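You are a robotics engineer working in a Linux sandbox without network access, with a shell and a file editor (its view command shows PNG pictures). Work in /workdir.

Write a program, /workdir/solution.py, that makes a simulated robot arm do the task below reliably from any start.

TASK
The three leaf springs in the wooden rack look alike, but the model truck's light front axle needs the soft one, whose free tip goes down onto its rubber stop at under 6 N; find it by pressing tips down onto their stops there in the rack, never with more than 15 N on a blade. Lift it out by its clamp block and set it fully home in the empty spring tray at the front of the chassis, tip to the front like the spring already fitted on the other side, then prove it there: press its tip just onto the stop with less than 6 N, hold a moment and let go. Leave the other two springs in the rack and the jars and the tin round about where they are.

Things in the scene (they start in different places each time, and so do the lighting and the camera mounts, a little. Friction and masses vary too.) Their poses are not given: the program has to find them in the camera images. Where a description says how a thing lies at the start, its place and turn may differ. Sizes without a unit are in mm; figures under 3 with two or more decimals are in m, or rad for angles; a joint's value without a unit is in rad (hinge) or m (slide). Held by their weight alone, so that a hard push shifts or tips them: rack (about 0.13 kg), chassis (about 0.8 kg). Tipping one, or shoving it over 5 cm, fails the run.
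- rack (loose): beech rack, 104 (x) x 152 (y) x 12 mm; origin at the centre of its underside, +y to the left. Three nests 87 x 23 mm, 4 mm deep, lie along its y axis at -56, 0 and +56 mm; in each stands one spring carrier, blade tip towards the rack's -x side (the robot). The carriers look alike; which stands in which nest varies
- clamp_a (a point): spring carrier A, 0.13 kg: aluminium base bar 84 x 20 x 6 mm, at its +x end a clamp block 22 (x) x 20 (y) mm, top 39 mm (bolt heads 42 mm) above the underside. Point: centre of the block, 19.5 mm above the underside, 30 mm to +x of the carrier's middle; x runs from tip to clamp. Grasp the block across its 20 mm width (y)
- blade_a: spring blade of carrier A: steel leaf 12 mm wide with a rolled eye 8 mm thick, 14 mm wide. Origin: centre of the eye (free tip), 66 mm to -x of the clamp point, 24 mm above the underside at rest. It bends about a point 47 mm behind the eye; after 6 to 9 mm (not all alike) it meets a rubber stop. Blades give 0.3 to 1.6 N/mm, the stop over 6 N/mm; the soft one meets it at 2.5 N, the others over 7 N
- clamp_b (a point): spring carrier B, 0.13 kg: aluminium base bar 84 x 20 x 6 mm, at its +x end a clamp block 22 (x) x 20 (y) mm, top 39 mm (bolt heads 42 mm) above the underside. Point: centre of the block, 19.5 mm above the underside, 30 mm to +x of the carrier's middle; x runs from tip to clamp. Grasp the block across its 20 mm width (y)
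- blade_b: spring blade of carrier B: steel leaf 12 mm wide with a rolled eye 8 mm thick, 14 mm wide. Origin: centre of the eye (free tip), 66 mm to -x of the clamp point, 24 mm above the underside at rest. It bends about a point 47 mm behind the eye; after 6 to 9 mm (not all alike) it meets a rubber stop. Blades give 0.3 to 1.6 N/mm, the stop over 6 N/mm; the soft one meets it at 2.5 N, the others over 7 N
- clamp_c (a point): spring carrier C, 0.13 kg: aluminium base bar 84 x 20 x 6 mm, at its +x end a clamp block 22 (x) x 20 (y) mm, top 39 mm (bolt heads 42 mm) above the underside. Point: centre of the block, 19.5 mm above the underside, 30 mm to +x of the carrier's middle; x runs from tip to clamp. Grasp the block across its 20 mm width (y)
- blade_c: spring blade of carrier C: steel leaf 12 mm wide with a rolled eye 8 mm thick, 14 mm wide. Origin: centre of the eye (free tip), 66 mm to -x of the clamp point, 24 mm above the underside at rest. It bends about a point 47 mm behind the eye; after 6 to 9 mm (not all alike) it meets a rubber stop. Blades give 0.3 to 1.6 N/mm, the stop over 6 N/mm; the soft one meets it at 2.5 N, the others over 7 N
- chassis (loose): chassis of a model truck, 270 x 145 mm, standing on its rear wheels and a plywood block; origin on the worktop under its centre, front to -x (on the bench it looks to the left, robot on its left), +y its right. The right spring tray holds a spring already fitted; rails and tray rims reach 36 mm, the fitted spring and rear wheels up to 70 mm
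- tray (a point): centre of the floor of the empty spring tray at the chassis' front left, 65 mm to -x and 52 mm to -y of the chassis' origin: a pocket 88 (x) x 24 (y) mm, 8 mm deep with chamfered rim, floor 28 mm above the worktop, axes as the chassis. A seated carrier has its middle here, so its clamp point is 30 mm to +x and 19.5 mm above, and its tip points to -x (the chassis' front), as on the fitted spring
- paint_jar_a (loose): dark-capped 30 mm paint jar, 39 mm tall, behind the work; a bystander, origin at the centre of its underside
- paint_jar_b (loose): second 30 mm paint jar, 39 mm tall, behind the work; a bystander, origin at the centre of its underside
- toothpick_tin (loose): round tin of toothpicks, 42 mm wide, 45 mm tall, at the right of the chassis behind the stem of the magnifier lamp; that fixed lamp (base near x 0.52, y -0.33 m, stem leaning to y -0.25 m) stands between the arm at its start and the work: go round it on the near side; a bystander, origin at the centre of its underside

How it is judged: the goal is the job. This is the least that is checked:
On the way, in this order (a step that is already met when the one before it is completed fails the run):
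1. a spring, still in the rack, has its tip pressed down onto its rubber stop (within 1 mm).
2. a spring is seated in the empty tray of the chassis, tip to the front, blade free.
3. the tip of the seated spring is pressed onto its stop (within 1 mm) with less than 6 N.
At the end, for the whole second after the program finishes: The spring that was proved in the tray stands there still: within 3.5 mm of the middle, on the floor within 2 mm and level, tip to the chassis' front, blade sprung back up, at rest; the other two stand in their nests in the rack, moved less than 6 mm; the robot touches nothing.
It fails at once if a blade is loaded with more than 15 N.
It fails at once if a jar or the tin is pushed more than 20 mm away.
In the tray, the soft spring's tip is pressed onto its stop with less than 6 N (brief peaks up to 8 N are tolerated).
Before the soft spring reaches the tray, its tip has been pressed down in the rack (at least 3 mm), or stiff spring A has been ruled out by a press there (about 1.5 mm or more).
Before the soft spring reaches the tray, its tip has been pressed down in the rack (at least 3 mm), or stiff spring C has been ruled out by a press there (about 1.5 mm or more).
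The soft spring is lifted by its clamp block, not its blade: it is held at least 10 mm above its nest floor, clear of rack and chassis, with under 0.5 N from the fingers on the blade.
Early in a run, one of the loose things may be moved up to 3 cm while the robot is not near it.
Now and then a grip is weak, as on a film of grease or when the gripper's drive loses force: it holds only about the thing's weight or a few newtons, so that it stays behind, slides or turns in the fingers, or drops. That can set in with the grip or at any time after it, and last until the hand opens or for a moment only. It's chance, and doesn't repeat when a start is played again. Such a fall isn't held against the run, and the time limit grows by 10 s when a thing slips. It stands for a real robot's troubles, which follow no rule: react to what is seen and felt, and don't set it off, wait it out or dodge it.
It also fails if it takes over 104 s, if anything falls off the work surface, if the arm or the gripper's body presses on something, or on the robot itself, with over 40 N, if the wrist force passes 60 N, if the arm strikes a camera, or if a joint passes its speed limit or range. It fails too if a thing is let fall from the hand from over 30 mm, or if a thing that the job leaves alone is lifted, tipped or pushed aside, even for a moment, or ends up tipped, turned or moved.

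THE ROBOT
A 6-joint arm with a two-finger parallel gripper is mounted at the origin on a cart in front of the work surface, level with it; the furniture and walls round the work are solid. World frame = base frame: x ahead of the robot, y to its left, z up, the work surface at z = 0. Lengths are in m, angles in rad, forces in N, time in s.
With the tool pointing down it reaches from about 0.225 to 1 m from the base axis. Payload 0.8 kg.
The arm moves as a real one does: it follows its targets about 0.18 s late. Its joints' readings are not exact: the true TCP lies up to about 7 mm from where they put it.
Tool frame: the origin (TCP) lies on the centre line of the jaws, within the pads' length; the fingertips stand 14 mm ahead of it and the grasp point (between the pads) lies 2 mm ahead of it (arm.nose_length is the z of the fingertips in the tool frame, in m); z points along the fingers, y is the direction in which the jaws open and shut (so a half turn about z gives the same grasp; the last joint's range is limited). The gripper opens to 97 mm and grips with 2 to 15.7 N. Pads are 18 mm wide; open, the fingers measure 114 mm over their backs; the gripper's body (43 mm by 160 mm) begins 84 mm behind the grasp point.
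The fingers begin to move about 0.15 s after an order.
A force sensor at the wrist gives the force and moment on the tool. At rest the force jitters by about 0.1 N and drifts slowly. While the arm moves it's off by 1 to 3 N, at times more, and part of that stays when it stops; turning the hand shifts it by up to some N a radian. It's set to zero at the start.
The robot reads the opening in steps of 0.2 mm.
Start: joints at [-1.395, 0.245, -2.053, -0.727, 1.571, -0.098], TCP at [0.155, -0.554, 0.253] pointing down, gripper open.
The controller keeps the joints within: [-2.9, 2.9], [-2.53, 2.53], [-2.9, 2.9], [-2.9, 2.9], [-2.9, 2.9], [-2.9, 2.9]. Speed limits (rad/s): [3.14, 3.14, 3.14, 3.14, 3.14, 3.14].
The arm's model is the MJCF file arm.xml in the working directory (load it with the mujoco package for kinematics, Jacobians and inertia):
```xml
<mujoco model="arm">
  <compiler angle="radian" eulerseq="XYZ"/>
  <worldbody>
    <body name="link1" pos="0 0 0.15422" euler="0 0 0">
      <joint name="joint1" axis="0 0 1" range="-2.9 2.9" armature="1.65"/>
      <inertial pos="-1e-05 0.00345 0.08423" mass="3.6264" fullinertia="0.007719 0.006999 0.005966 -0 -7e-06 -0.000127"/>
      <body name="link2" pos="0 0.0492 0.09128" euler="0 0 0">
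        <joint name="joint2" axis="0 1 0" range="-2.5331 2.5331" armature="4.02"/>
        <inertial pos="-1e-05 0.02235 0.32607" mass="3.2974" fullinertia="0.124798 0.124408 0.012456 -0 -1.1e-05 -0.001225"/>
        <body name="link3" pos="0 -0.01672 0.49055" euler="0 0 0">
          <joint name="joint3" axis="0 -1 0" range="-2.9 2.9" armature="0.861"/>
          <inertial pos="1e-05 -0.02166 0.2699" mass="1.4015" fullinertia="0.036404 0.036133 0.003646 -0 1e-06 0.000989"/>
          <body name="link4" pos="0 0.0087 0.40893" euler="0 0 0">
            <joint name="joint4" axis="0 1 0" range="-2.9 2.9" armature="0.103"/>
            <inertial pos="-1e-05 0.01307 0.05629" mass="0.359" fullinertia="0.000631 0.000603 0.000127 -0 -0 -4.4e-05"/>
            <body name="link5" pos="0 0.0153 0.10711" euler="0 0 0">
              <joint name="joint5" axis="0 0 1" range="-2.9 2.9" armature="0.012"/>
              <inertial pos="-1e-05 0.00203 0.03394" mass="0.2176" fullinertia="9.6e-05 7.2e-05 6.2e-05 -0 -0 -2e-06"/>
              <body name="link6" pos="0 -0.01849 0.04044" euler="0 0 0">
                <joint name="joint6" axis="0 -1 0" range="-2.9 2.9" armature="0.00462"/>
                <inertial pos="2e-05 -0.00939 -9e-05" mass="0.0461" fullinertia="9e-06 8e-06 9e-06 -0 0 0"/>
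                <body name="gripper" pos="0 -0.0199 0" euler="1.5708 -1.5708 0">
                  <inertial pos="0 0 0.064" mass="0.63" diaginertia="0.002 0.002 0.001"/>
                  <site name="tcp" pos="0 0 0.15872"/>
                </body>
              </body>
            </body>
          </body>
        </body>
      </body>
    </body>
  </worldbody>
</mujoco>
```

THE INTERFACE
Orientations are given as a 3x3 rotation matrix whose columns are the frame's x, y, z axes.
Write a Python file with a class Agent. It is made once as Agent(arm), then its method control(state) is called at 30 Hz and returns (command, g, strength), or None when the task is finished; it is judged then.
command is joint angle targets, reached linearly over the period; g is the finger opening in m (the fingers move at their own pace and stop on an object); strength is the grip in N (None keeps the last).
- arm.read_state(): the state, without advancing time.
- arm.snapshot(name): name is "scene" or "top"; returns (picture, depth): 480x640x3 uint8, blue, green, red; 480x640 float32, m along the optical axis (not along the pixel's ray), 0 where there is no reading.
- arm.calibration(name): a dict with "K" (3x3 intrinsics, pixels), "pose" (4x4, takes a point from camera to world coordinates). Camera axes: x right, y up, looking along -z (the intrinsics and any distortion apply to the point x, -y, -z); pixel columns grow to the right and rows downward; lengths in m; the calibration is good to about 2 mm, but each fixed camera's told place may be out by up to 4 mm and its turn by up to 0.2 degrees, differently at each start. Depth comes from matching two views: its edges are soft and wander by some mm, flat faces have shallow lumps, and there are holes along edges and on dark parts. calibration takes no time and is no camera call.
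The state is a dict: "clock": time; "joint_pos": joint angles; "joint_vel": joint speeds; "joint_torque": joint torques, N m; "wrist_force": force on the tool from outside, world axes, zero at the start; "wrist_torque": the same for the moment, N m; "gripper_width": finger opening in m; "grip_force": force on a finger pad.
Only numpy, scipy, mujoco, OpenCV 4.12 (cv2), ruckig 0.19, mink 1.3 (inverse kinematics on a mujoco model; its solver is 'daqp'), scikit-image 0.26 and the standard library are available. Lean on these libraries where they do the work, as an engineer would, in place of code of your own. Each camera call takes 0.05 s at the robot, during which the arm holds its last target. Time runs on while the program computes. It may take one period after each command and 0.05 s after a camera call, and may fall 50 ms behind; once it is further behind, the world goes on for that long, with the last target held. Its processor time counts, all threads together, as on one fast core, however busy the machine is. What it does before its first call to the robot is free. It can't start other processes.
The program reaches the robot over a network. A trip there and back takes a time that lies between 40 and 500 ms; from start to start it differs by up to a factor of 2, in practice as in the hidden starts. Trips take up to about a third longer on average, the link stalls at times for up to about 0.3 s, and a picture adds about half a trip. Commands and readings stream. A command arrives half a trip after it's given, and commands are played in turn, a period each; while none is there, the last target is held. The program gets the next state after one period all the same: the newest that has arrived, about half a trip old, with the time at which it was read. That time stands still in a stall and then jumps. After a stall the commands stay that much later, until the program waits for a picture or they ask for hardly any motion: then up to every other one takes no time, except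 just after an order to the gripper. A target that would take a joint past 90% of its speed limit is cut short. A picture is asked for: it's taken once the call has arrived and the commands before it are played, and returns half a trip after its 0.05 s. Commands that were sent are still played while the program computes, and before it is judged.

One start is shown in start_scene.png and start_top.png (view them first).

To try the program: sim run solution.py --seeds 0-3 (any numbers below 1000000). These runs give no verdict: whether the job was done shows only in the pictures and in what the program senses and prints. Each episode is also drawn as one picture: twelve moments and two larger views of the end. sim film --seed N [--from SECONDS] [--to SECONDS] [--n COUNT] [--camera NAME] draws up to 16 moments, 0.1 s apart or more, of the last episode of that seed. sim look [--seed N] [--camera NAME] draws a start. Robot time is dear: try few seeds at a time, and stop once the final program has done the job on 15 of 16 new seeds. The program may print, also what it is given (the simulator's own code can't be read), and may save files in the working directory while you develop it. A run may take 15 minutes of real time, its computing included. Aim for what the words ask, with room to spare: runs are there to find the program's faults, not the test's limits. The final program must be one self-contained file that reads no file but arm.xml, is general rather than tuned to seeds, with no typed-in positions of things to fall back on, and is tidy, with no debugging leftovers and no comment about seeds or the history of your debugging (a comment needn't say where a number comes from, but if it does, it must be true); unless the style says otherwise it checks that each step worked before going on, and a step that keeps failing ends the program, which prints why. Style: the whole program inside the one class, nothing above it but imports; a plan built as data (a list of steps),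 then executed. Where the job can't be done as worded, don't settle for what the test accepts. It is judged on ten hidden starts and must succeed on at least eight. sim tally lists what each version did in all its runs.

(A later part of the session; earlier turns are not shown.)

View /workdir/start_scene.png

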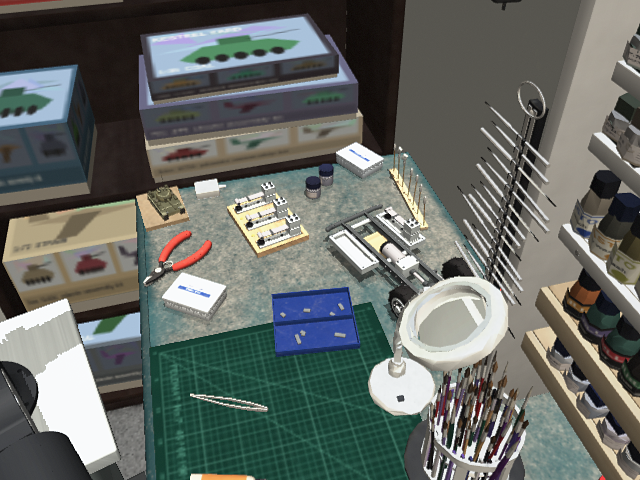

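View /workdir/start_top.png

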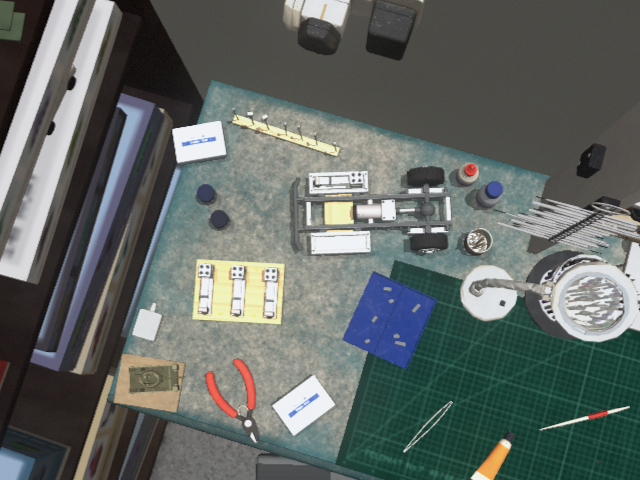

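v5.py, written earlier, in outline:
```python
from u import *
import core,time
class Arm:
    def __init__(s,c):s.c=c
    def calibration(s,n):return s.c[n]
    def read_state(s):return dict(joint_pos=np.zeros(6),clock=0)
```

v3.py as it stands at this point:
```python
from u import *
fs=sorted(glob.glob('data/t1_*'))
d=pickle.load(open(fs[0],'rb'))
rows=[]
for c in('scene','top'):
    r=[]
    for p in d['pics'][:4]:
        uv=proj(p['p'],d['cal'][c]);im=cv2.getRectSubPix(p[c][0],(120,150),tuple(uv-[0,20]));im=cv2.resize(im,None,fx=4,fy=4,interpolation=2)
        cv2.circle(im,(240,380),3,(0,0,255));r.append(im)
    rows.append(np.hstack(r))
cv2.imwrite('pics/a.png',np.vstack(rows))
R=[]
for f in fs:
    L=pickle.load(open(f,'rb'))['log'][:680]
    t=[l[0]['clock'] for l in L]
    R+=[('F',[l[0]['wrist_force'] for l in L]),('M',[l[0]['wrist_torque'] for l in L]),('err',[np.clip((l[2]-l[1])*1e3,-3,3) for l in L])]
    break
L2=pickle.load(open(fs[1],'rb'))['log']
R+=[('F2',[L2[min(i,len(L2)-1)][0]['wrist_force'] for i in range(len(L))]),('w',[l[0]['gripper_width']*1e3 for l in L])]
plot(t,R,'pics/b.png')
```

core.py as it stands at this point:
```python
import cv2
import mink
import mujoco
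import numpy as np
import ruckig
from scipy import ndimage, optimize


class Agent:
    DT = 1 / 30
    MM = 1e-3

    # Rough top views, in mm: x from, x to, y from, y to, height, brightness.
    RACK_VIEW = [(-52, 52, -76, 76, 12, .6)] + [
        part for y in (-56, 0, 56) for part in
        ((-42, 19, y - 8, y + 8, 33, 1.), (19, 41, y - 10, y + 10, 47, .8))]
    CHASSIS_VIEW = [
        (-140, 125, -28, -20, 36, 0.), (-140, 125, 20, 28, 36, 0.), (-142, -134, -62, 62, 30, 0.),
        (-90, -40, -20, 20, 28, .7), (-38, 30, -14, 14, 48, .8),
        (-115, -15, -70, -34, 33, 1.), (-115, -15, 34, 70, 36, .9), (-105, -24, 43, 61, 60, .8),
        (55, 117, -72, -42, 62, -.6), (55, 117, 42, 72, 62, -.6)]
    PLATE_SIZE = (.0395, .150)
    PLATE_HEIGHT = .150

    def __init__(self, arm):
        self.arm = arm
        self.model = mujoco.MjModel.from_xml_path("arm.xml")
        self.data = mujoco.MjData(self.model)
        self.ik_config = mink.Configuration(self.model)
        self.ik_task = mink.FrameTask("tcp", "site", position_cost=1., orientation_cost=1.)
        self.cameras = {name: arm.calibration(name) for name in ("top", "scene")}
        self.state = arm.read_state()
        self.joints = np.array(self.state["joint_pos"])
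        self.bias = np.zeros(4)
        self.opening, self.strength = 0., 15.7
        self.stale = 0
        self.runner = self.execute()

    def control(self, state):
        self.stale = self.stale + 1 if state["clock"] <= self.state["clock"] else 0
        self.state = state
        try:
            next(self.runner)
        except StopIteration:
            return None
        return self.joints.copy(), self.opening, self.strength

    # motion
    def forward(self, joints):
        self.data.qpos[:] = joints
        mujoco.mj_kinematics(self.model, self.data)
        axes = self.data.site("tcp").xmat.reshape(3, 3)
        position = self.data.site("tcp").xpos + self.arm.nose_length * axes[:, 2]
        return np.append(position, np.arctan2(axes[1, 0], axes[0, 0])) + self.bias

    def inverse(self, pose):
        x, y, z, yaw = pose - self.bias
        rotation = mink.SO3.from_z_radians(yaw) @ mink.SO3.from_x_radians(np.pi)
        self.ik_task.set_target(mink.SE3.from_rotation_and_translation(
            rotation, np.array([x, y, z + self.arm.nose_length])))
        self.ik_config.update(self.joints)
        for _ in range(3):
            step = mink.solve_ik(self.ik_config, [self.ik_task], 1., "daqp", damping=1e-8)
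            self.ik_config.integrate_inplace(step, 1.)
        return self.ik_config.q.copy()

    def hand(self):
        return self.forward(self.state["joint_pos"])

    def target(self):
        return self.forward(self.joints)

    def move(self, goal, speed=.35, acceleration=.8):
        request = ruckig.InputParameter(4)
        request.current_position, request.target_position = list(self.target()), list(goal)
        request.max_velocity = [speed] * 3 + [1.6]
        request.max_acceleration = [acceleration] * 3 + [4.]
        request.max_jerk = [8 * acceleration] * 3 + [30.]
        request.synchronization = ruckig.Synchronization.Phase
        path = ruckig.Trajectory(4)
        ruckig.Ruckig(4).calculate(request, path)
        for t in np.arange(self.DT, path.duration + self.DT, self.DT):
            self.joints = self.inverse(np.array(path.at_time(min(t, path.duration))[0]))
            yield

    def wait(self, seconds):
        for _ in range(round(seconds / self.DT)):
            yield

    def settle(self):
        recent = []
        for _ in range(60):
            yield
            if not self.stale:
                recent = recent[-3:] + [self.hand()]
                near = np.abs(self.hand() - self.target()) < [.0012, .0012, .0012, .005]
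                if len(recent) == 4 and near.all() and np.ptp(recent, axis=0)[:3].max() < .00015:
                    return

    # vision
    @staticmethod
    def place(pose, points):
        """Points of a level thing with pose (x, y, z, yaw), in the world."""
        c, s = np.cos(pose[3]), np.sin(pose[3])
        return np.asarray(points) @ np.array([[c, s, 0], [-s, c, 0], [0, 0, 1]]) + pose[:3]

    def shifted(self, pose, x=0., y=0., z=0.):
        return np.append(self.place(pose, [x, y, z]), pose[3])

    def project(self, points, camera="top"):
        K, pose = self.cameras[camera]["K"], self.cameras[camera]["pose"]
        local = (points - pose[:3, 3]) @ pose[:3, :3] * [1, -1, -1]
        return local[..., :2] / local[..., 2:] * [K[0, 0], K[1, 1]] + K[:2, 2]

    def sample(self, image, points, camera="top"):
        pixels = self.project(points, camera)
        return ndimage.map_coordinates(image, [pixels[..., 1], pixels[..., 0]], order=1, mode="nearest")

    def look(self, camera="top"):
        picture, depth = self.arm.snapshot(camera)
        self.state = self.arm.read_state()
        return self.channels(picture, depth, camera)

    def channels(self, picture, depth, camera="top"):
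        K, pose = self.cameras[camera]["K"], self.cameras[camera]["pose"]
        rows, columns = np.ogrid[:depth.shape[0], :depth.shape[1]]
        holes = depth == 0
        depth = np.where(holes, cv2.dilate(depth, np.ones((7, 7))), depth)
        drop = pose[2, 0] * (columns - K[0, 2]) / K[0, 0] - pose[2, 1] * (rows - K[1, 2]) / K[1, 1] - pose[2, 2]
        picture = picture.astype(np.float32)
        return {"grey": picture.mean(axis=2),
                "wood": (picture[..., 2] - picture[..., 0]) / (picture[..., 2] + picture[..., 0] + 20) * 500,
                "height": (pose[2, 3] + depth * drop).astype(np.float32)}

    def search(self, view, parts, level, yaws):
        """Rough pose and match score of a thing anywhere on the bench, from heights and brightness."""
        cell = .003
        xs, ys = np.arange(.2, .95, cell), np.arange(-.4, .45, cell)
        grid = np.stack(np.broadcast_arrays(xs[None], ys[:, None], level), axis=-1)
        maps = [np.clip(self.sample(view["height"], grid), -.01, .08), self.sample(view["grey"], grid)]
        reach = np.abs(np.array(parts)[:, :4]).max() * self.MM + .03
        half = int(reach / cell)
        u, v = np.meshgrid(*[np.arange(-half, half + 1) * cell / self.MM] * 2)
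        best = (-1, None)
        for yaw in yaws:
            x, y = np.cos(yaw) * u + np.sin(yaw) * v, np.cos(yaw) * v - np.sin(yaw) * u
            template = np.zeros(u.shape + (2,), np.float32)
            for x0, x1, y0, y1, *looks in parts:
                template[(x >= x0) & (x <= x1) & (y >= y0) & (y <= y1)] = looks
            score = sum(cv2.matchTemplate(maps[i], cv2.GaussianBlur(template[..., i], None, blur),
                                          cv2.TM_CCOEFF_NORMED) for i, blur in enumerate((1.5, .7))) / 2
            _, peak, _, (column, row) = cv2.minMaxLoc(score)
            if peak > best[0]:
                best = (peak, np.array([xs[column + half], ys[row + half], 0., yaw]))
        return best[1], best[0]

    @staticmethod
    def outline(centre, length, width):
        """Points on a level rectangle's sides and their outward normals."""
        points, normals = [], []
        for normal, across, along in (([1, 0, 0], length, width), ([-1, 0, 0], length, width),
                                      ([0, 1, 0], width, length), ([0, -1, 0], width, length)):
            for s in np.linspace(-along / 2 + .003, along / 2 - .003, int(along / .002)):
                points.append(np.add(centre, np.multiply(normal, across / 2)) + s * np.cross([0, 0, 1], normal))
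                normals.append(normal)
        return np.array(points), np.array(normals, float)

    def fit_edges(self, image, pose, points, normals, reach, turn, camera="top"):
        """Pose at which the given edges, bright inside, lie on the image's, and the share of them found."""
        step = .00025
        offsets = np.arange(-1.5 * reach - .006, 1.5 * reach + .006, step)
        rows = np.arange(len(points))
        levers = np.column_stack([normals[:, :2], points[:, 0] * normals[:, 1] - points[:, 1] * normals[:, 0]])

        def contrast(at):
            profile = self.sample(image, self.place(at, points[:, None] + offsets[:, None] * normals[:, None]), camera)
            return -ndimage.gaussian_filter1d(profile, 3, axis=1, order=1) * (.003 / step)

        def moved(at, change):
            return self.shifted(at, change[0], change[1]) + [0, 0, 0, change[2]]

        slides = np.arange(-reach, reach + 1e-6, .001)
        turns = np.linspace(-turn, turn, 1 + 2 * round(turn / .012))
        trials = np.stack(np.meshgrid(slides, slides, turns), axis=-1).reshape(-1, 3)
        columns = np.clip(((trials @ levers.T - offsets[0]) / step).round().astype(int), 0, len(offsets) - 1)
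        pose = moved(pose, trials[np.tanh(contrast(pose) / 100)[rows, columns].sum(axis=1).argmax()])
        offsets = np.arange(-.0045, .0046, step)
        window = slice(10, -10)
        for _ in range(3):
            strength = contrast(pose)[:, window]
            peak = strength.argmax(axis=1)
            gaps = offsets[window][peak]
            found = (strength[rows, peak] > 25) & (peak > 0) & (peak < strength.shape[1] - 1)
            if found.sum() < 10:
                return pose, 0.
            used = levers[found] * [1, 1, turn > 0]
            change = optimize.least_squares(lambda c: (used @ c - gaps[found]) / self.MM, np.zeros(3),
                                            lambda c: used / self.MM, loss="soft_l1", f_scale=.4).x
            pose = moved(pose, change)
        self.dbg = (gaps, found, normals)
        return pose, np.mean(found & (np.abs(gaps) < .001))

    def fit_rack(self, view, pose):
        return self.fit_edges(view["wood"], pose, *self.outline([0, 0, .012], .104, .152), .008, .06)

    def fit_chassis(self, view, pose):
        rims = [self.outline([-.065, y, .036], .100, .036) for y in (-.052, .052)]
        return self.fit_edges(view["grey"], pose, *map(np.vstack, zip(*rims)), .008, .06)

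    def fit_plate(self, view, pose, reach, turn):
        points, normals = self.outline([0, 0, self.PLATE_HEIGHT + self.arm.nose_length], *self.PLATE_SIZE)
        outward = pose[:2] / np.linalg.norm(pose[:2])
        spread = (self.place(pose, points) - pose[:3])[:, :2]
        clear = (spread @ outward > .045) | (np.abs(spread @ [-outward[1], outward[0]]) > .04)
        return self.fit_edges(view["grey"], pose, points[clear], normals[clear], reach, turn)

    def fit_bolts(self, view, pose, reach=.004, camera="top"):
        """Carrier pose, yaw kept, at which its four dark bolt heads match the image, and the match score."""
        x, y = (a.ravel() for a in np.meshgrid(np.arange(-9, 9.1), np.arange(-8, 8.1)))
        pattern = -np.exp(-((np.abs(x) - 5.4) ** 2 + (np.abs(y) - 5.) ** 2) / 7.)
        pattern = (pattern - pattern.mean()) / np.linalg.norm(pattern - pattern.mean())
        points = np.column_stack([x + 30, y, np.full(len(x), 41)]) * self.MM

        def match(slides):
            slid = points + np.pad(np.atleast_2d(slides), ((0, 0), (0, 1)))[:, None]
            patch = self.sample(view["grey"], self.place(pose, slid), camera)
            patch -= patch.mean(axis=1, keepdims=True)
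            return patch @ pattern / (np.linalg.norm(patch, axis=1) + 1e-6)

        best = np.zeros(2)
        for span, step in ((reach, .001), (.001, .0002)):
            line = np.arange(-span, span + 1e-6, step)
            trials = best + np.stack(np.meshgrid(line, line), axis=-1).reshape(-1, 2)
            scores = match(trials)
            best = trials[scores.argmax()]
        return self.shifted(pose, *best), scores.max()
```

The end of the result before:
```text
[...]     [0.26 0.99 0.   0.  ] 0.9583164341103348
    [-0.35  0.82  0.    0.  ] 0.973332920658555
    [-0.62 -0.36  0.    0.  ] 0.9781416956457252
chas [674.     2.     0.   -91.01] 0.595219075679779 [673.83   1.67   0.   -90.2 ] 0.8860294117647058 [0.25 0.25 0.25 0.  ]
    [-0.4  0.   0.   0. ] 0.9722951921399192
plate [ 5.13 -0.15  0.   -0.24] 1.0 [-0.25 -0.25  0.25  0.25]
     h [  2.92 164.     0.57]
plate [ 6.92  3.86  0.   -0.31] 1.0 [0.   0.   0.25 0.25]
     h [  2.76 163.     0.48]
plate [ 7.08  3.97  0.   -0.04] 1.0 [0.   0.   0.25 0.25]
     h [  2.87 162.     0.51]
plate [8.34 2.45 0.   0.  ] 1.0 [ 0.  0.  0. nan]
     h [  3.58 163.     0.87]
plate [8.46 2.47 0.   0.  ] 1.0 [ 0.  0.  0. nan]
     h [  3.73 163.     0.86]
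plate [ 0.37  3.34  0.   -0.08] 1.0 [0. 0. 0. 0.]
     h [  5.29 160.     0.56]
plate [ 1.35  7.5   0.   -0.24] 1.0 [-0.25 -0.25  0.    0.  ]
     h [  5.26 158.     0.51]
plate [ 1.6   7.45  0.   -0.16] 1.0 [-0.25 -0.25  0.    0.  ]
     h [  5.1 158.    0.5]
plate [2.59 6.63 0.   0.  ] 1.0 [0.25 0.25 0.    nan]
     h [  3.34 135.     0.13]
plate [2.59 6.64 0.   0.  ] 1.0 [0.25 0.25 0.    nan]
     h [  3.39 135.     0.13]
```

```bash
cd /workdir; sed -i 's/self.fit_edges(view\["wood"\]/self.fit_edges(view["grey"]/; /"wood": /d' core.py; python v5.py 2>&1 | grep rack; cat > v6.py <<'E'
from v5 import *
out=[]
for f in sorted(glob.glob('data/t1_*')):
    d=pickle.load(open(f,'rb'));a=core.Agent(Arm(d['cal']));row=[]
    for p in [d['pics'][i] for i in(0,2,3)]:
        h=a.forward(p['st']['joint_pos']);r,s=a.fit_plate(a.channels(*p['top']),h,.016,0)
        vs=a.channels(*p['scene'],'scene');pts,n=a.outline([0,0,.164],*a.PLATE_SIZE);k=(np.abs(pts[:,1])>.03)&((pts[:,1]<0)|(h[3]<-1))
        r3,s=a.fit_edges(vs['grey'],r,pts[k],n[k],.02,0,'scene');print(s,(r3-r)*S)
        c=a.project(r3[:3]+[0,0,.085],'scene').round().astype(int);o=c-[55,85]
        im=cv2.resize(cv2.copyMakeBorder(p['scene'][0],50,50,50,50,0)[o[1]+50:o[1]+210,o[0]+50:o[0]+160],None,fx=6,fy=6,interpolation=2)
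        def box(x0,x1,y0,y1,z,col):
            uv=(a.project(a.place(r3,[[x0,y0,z],[x1,y0,z],[x1,y1,z],[x0,y1,z]]),'scene')-o+.5)*6-.5;cv2.polylines(im,[uv.round().astype(np.int32)],1,col,1)
        w=p['st']['gripper_width']/2
        box(-.01975,.01975,-.075,.075,.164,(0,0,255));box(-.0215,.0215,-.08,.08,.096,(0,255,0))
        for sg in(1,-1):box(-.009,.009,sg*w,sg*(w+.0085),0,(0,255,255))
        row.append(im)
    out.append(np.hstack(row))
cv2.imwrite('pics/a.png',np.vstack(out))
E
python v6.py
```

View /workdir/pics/a.png

```text
rack [536. 116.   0.   7.] 0.7912133932113647 [537.78 116.85   0.     8.04] 0.9921875 [0.   0.   0.25 0.25] 0.06398153305053711 0.033101558685302734
rack [497. 179.   0.  -9.] 0.8222450613975525 [496.09 176.68   0.    -8.13] 0.9765625 [0.25 0.25 0.5  0.5 ] 0.0607149600982666 0.03375649452209473
rack [557.  92.   0.  -9.] 0.6720603704452515 [558.11  91.45   0.   -10.59] 1.0 [0.   0.   0.25 0.25] 0.06016898155212402 0.020653247833251953
rack [482. 140.   0.  -5.] 0.792443037033081 [482.49 139.06   0.    -3.87] 0.94921875 [0.25 0.25 0.5  0.5 ] 0.05893206596374512 0.020600318908691406
rack [524. 122.   0. -17.] 0.697172999382019 [526.15 123.23   0.   -15.36] 1.0 [0. 0. 0. 0.] 0.05989503860473633 0.02066969871520996
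rack [500. 122.   0.  -1.] 0.8405570983886719 [500.77 120.85   0.    -3.56] 1.0 [ 0.    0.   -0.25 -0.25] 0.06016206741333008 0.020465612411499023
0.7301587301587301 [ 6.17 18.55  0.    0.  ]
0.9841269841269841 [ 5.44 20.72  0.    0.  ]
0.1349206349206349 [11.79 13.33  0.    0.  ]
1.0 [ 9.93 13.94  0.    0.  ]
1.0 [ 9.53 10.46  0.    0.  ]
0.5 [11.51 13.79  0.    0.  ]
```

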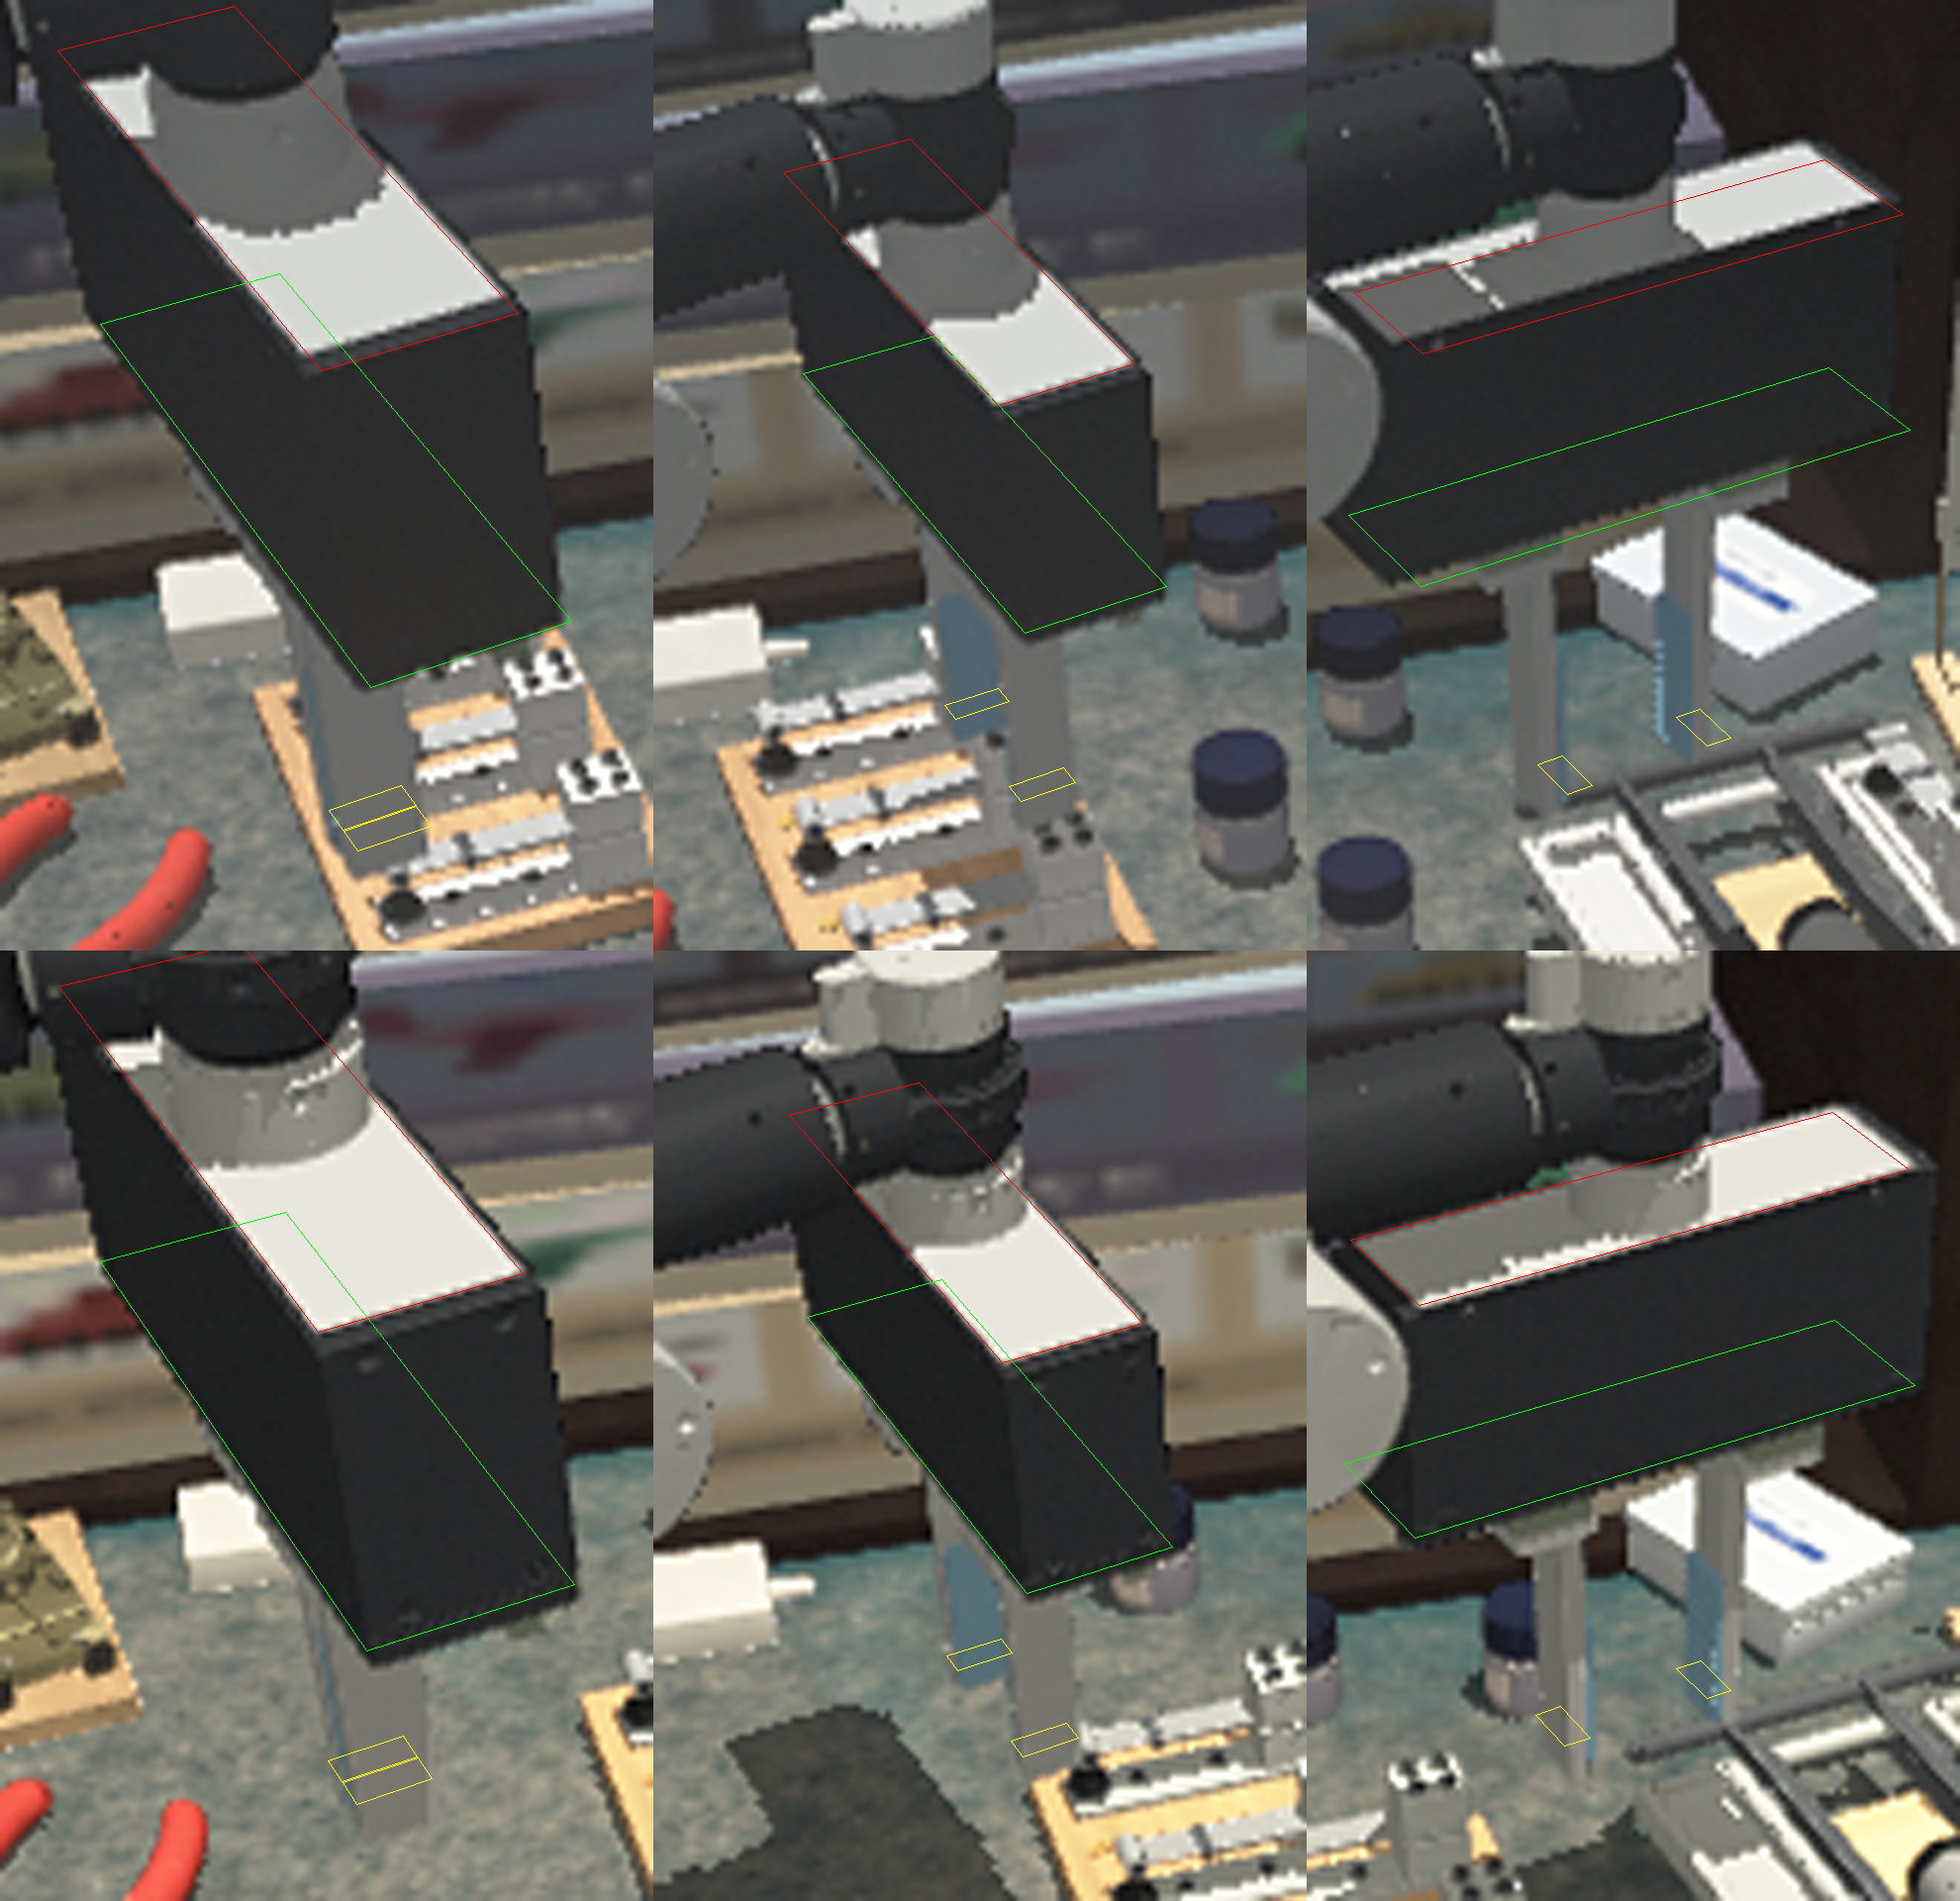

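```bash
cd /workdir; sed -i 's/PLATE_SIZE = .*/PLATE_SIZE = (.0392, .1492)/; s/PLATE_HEIGHT = .150/PLATE_HEIGHT = .159/' core.py; cat > exp.py <<'E'

    def force(self): return np.array(self.state["wrist_force"])
    def tare(self):
        f=[]
        for _ in range(8):
            yield
            f.append(self.force())
        return np.mean(f,0)
    def calib(self, turn=.012):
        yield from self.settle()
        v=self.look();h=self.hand();r,s=self.fit_plate(v,h,.016,turn);self.bias+=r-h;print('bias',self.bias*[1e3,1e3,1e3,57.3],s);return v
    def press(self,c,fmax,speed):
        d=np.array([0,1.,0,-1,0,0])
        q=self.inverse(self.shifted(c,-.038,0,.024));slope=(self.forward(q+d*1e-3)-self.forward(q))[2]/1e-3;d/=-slope
        yield from self.move(self.forward(q-d*.013));yield from self.settle();f0=yield from self.tare();self.tag='press'
        for i in range(600):
            if self.force()[2]-f0[2]>fmax or self.target()[2]<c[2]+.010:break
            if self.stale<2:self.joints=self.joints+d*speed/30
            yield
        yield from self.wait(1.2)
        for i in range(30):
            self.joints=self.joints-d*.015/30;yield
        self.tag=''
    def execute(self):
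        yield from self.move([.33,-.12,.18,0.])
        yield from self.settle()
        v=self.look();r,s=self.search(v,self.RACK_VIEW,.025,np.radians(np.arange(-45,46,4)));r,s=self.fit_rack(v,r)
        ch,s=self.search(v,self.CHASSIS_VIEW,.036,np.radians(np.arange(-135,-44,4)));ch,s=self.fit_chassis(v,ch)
        cs=[self.fit_bolts(v,self.shifted(r,0,y,.008))[0] for y in(-.056,0,.056)]
        for c in cs:
            yield from self.move(self.shifted(c,-.038,0,.06));v=yield from self.calib()
            c2,s=self.fit_bolts(v,c);print((c2-c)*1e3,s)
            yield from self.press(c,6.,.002)
        yield from self.move(self.shifted(c,-.038,0,.06))
    def __init_subclass__(cls): pass
E
cat > dev_tail.py <<'E'

import pickle,time
_Base=Agent
np.set_printoptions(precision=2,suppress=True,linewidth=200)
class Agent(_Base):
    def __init__(s,arm):
        s.log=[];s.pics=[];s.tag='';super().__init__(arm)
    def channels(s,p,d,camera='top'):
        s.pics.append(dict(cam=camera,im=p,dep=d.astype(np.float32),t=s.state['clock'],hand=s.hand(),st=s.state,bias=s.bias.copy()));return super().channels(p,d,camera)
    def control(s,st):
        try: r=super().control(st)
        except Exception:
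            import traceback;print(traceback.format_exc());r=None
        s.log.append(dict(st=st,hand=s.hand(),target=s.target(),tag=s.tag,bias=s.bias.copy(),q=s.joints.copy()))
        if r is None or st['clock']>101 and not hasattr(s,'sv'):
            s.sv=1;fn='data/run_%d.pkl'%(time.time()*1000%1e8);print(fn);pickle.dump(dict(log=s.log,pics=s.pics,cal=s.cameras),open(fn,'wb'))
        return r
E
cat core.py exp.py dev_tail.py > dev.py; sim run dev.py --seeds 0-1
```

```text
seed 0: ran (48.73 s, 0.18 s of it while the program computed)
  peaks (forces smoothed over 0.04 s; joint_speed as a share of its limit): {'wrist_N': 9.84, 'joint_speed': 0.36}
  printed:
    bias [ 6.61  3.03  0.   -0.2 ] 1.0
    [0. 0. 0. 0.] 0.9576640467268008
    bias [ 6.58  3.63  0.   -0.25] 1.0
    [0. 0. 0. 0.] 0.973333211543614
    bias [ 6.32  4.16  0.   -0.17] 1.0
    [0. 0. 0. 0.] 0.9703862866807128
    data/run_23297523.pkl
seed 1: ran (49.23 s, 0.18 s of it while the program computed)
  peaks (forces smoothed over 0.04 s; joint_speed as a share of its limit): {'wrist_N': 10.0, 'joint_speed': 0.37}
  printed:
    bias [ 1.34  5.93  0.   -0.09] 1.0
    [0. 0. 0. 0.] 0.9759030093825632
    bias [ 1.24  6.37  0.   -0.16] 1.0
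    [-0.2   0.04  0.    0.  ] 0.9672988731840142
    bias [ 0.93  6.83  0.   -0.22] 1.0
    [0. 0. 0. 0.] 0.9530823671156297
    data/run_23297906.pkl
seed 0 drawn, picture: /workdir/pics/film_10_0.png
seed 1 drawn, picture: /workdir/pics/film_10_1.png
2 run
```

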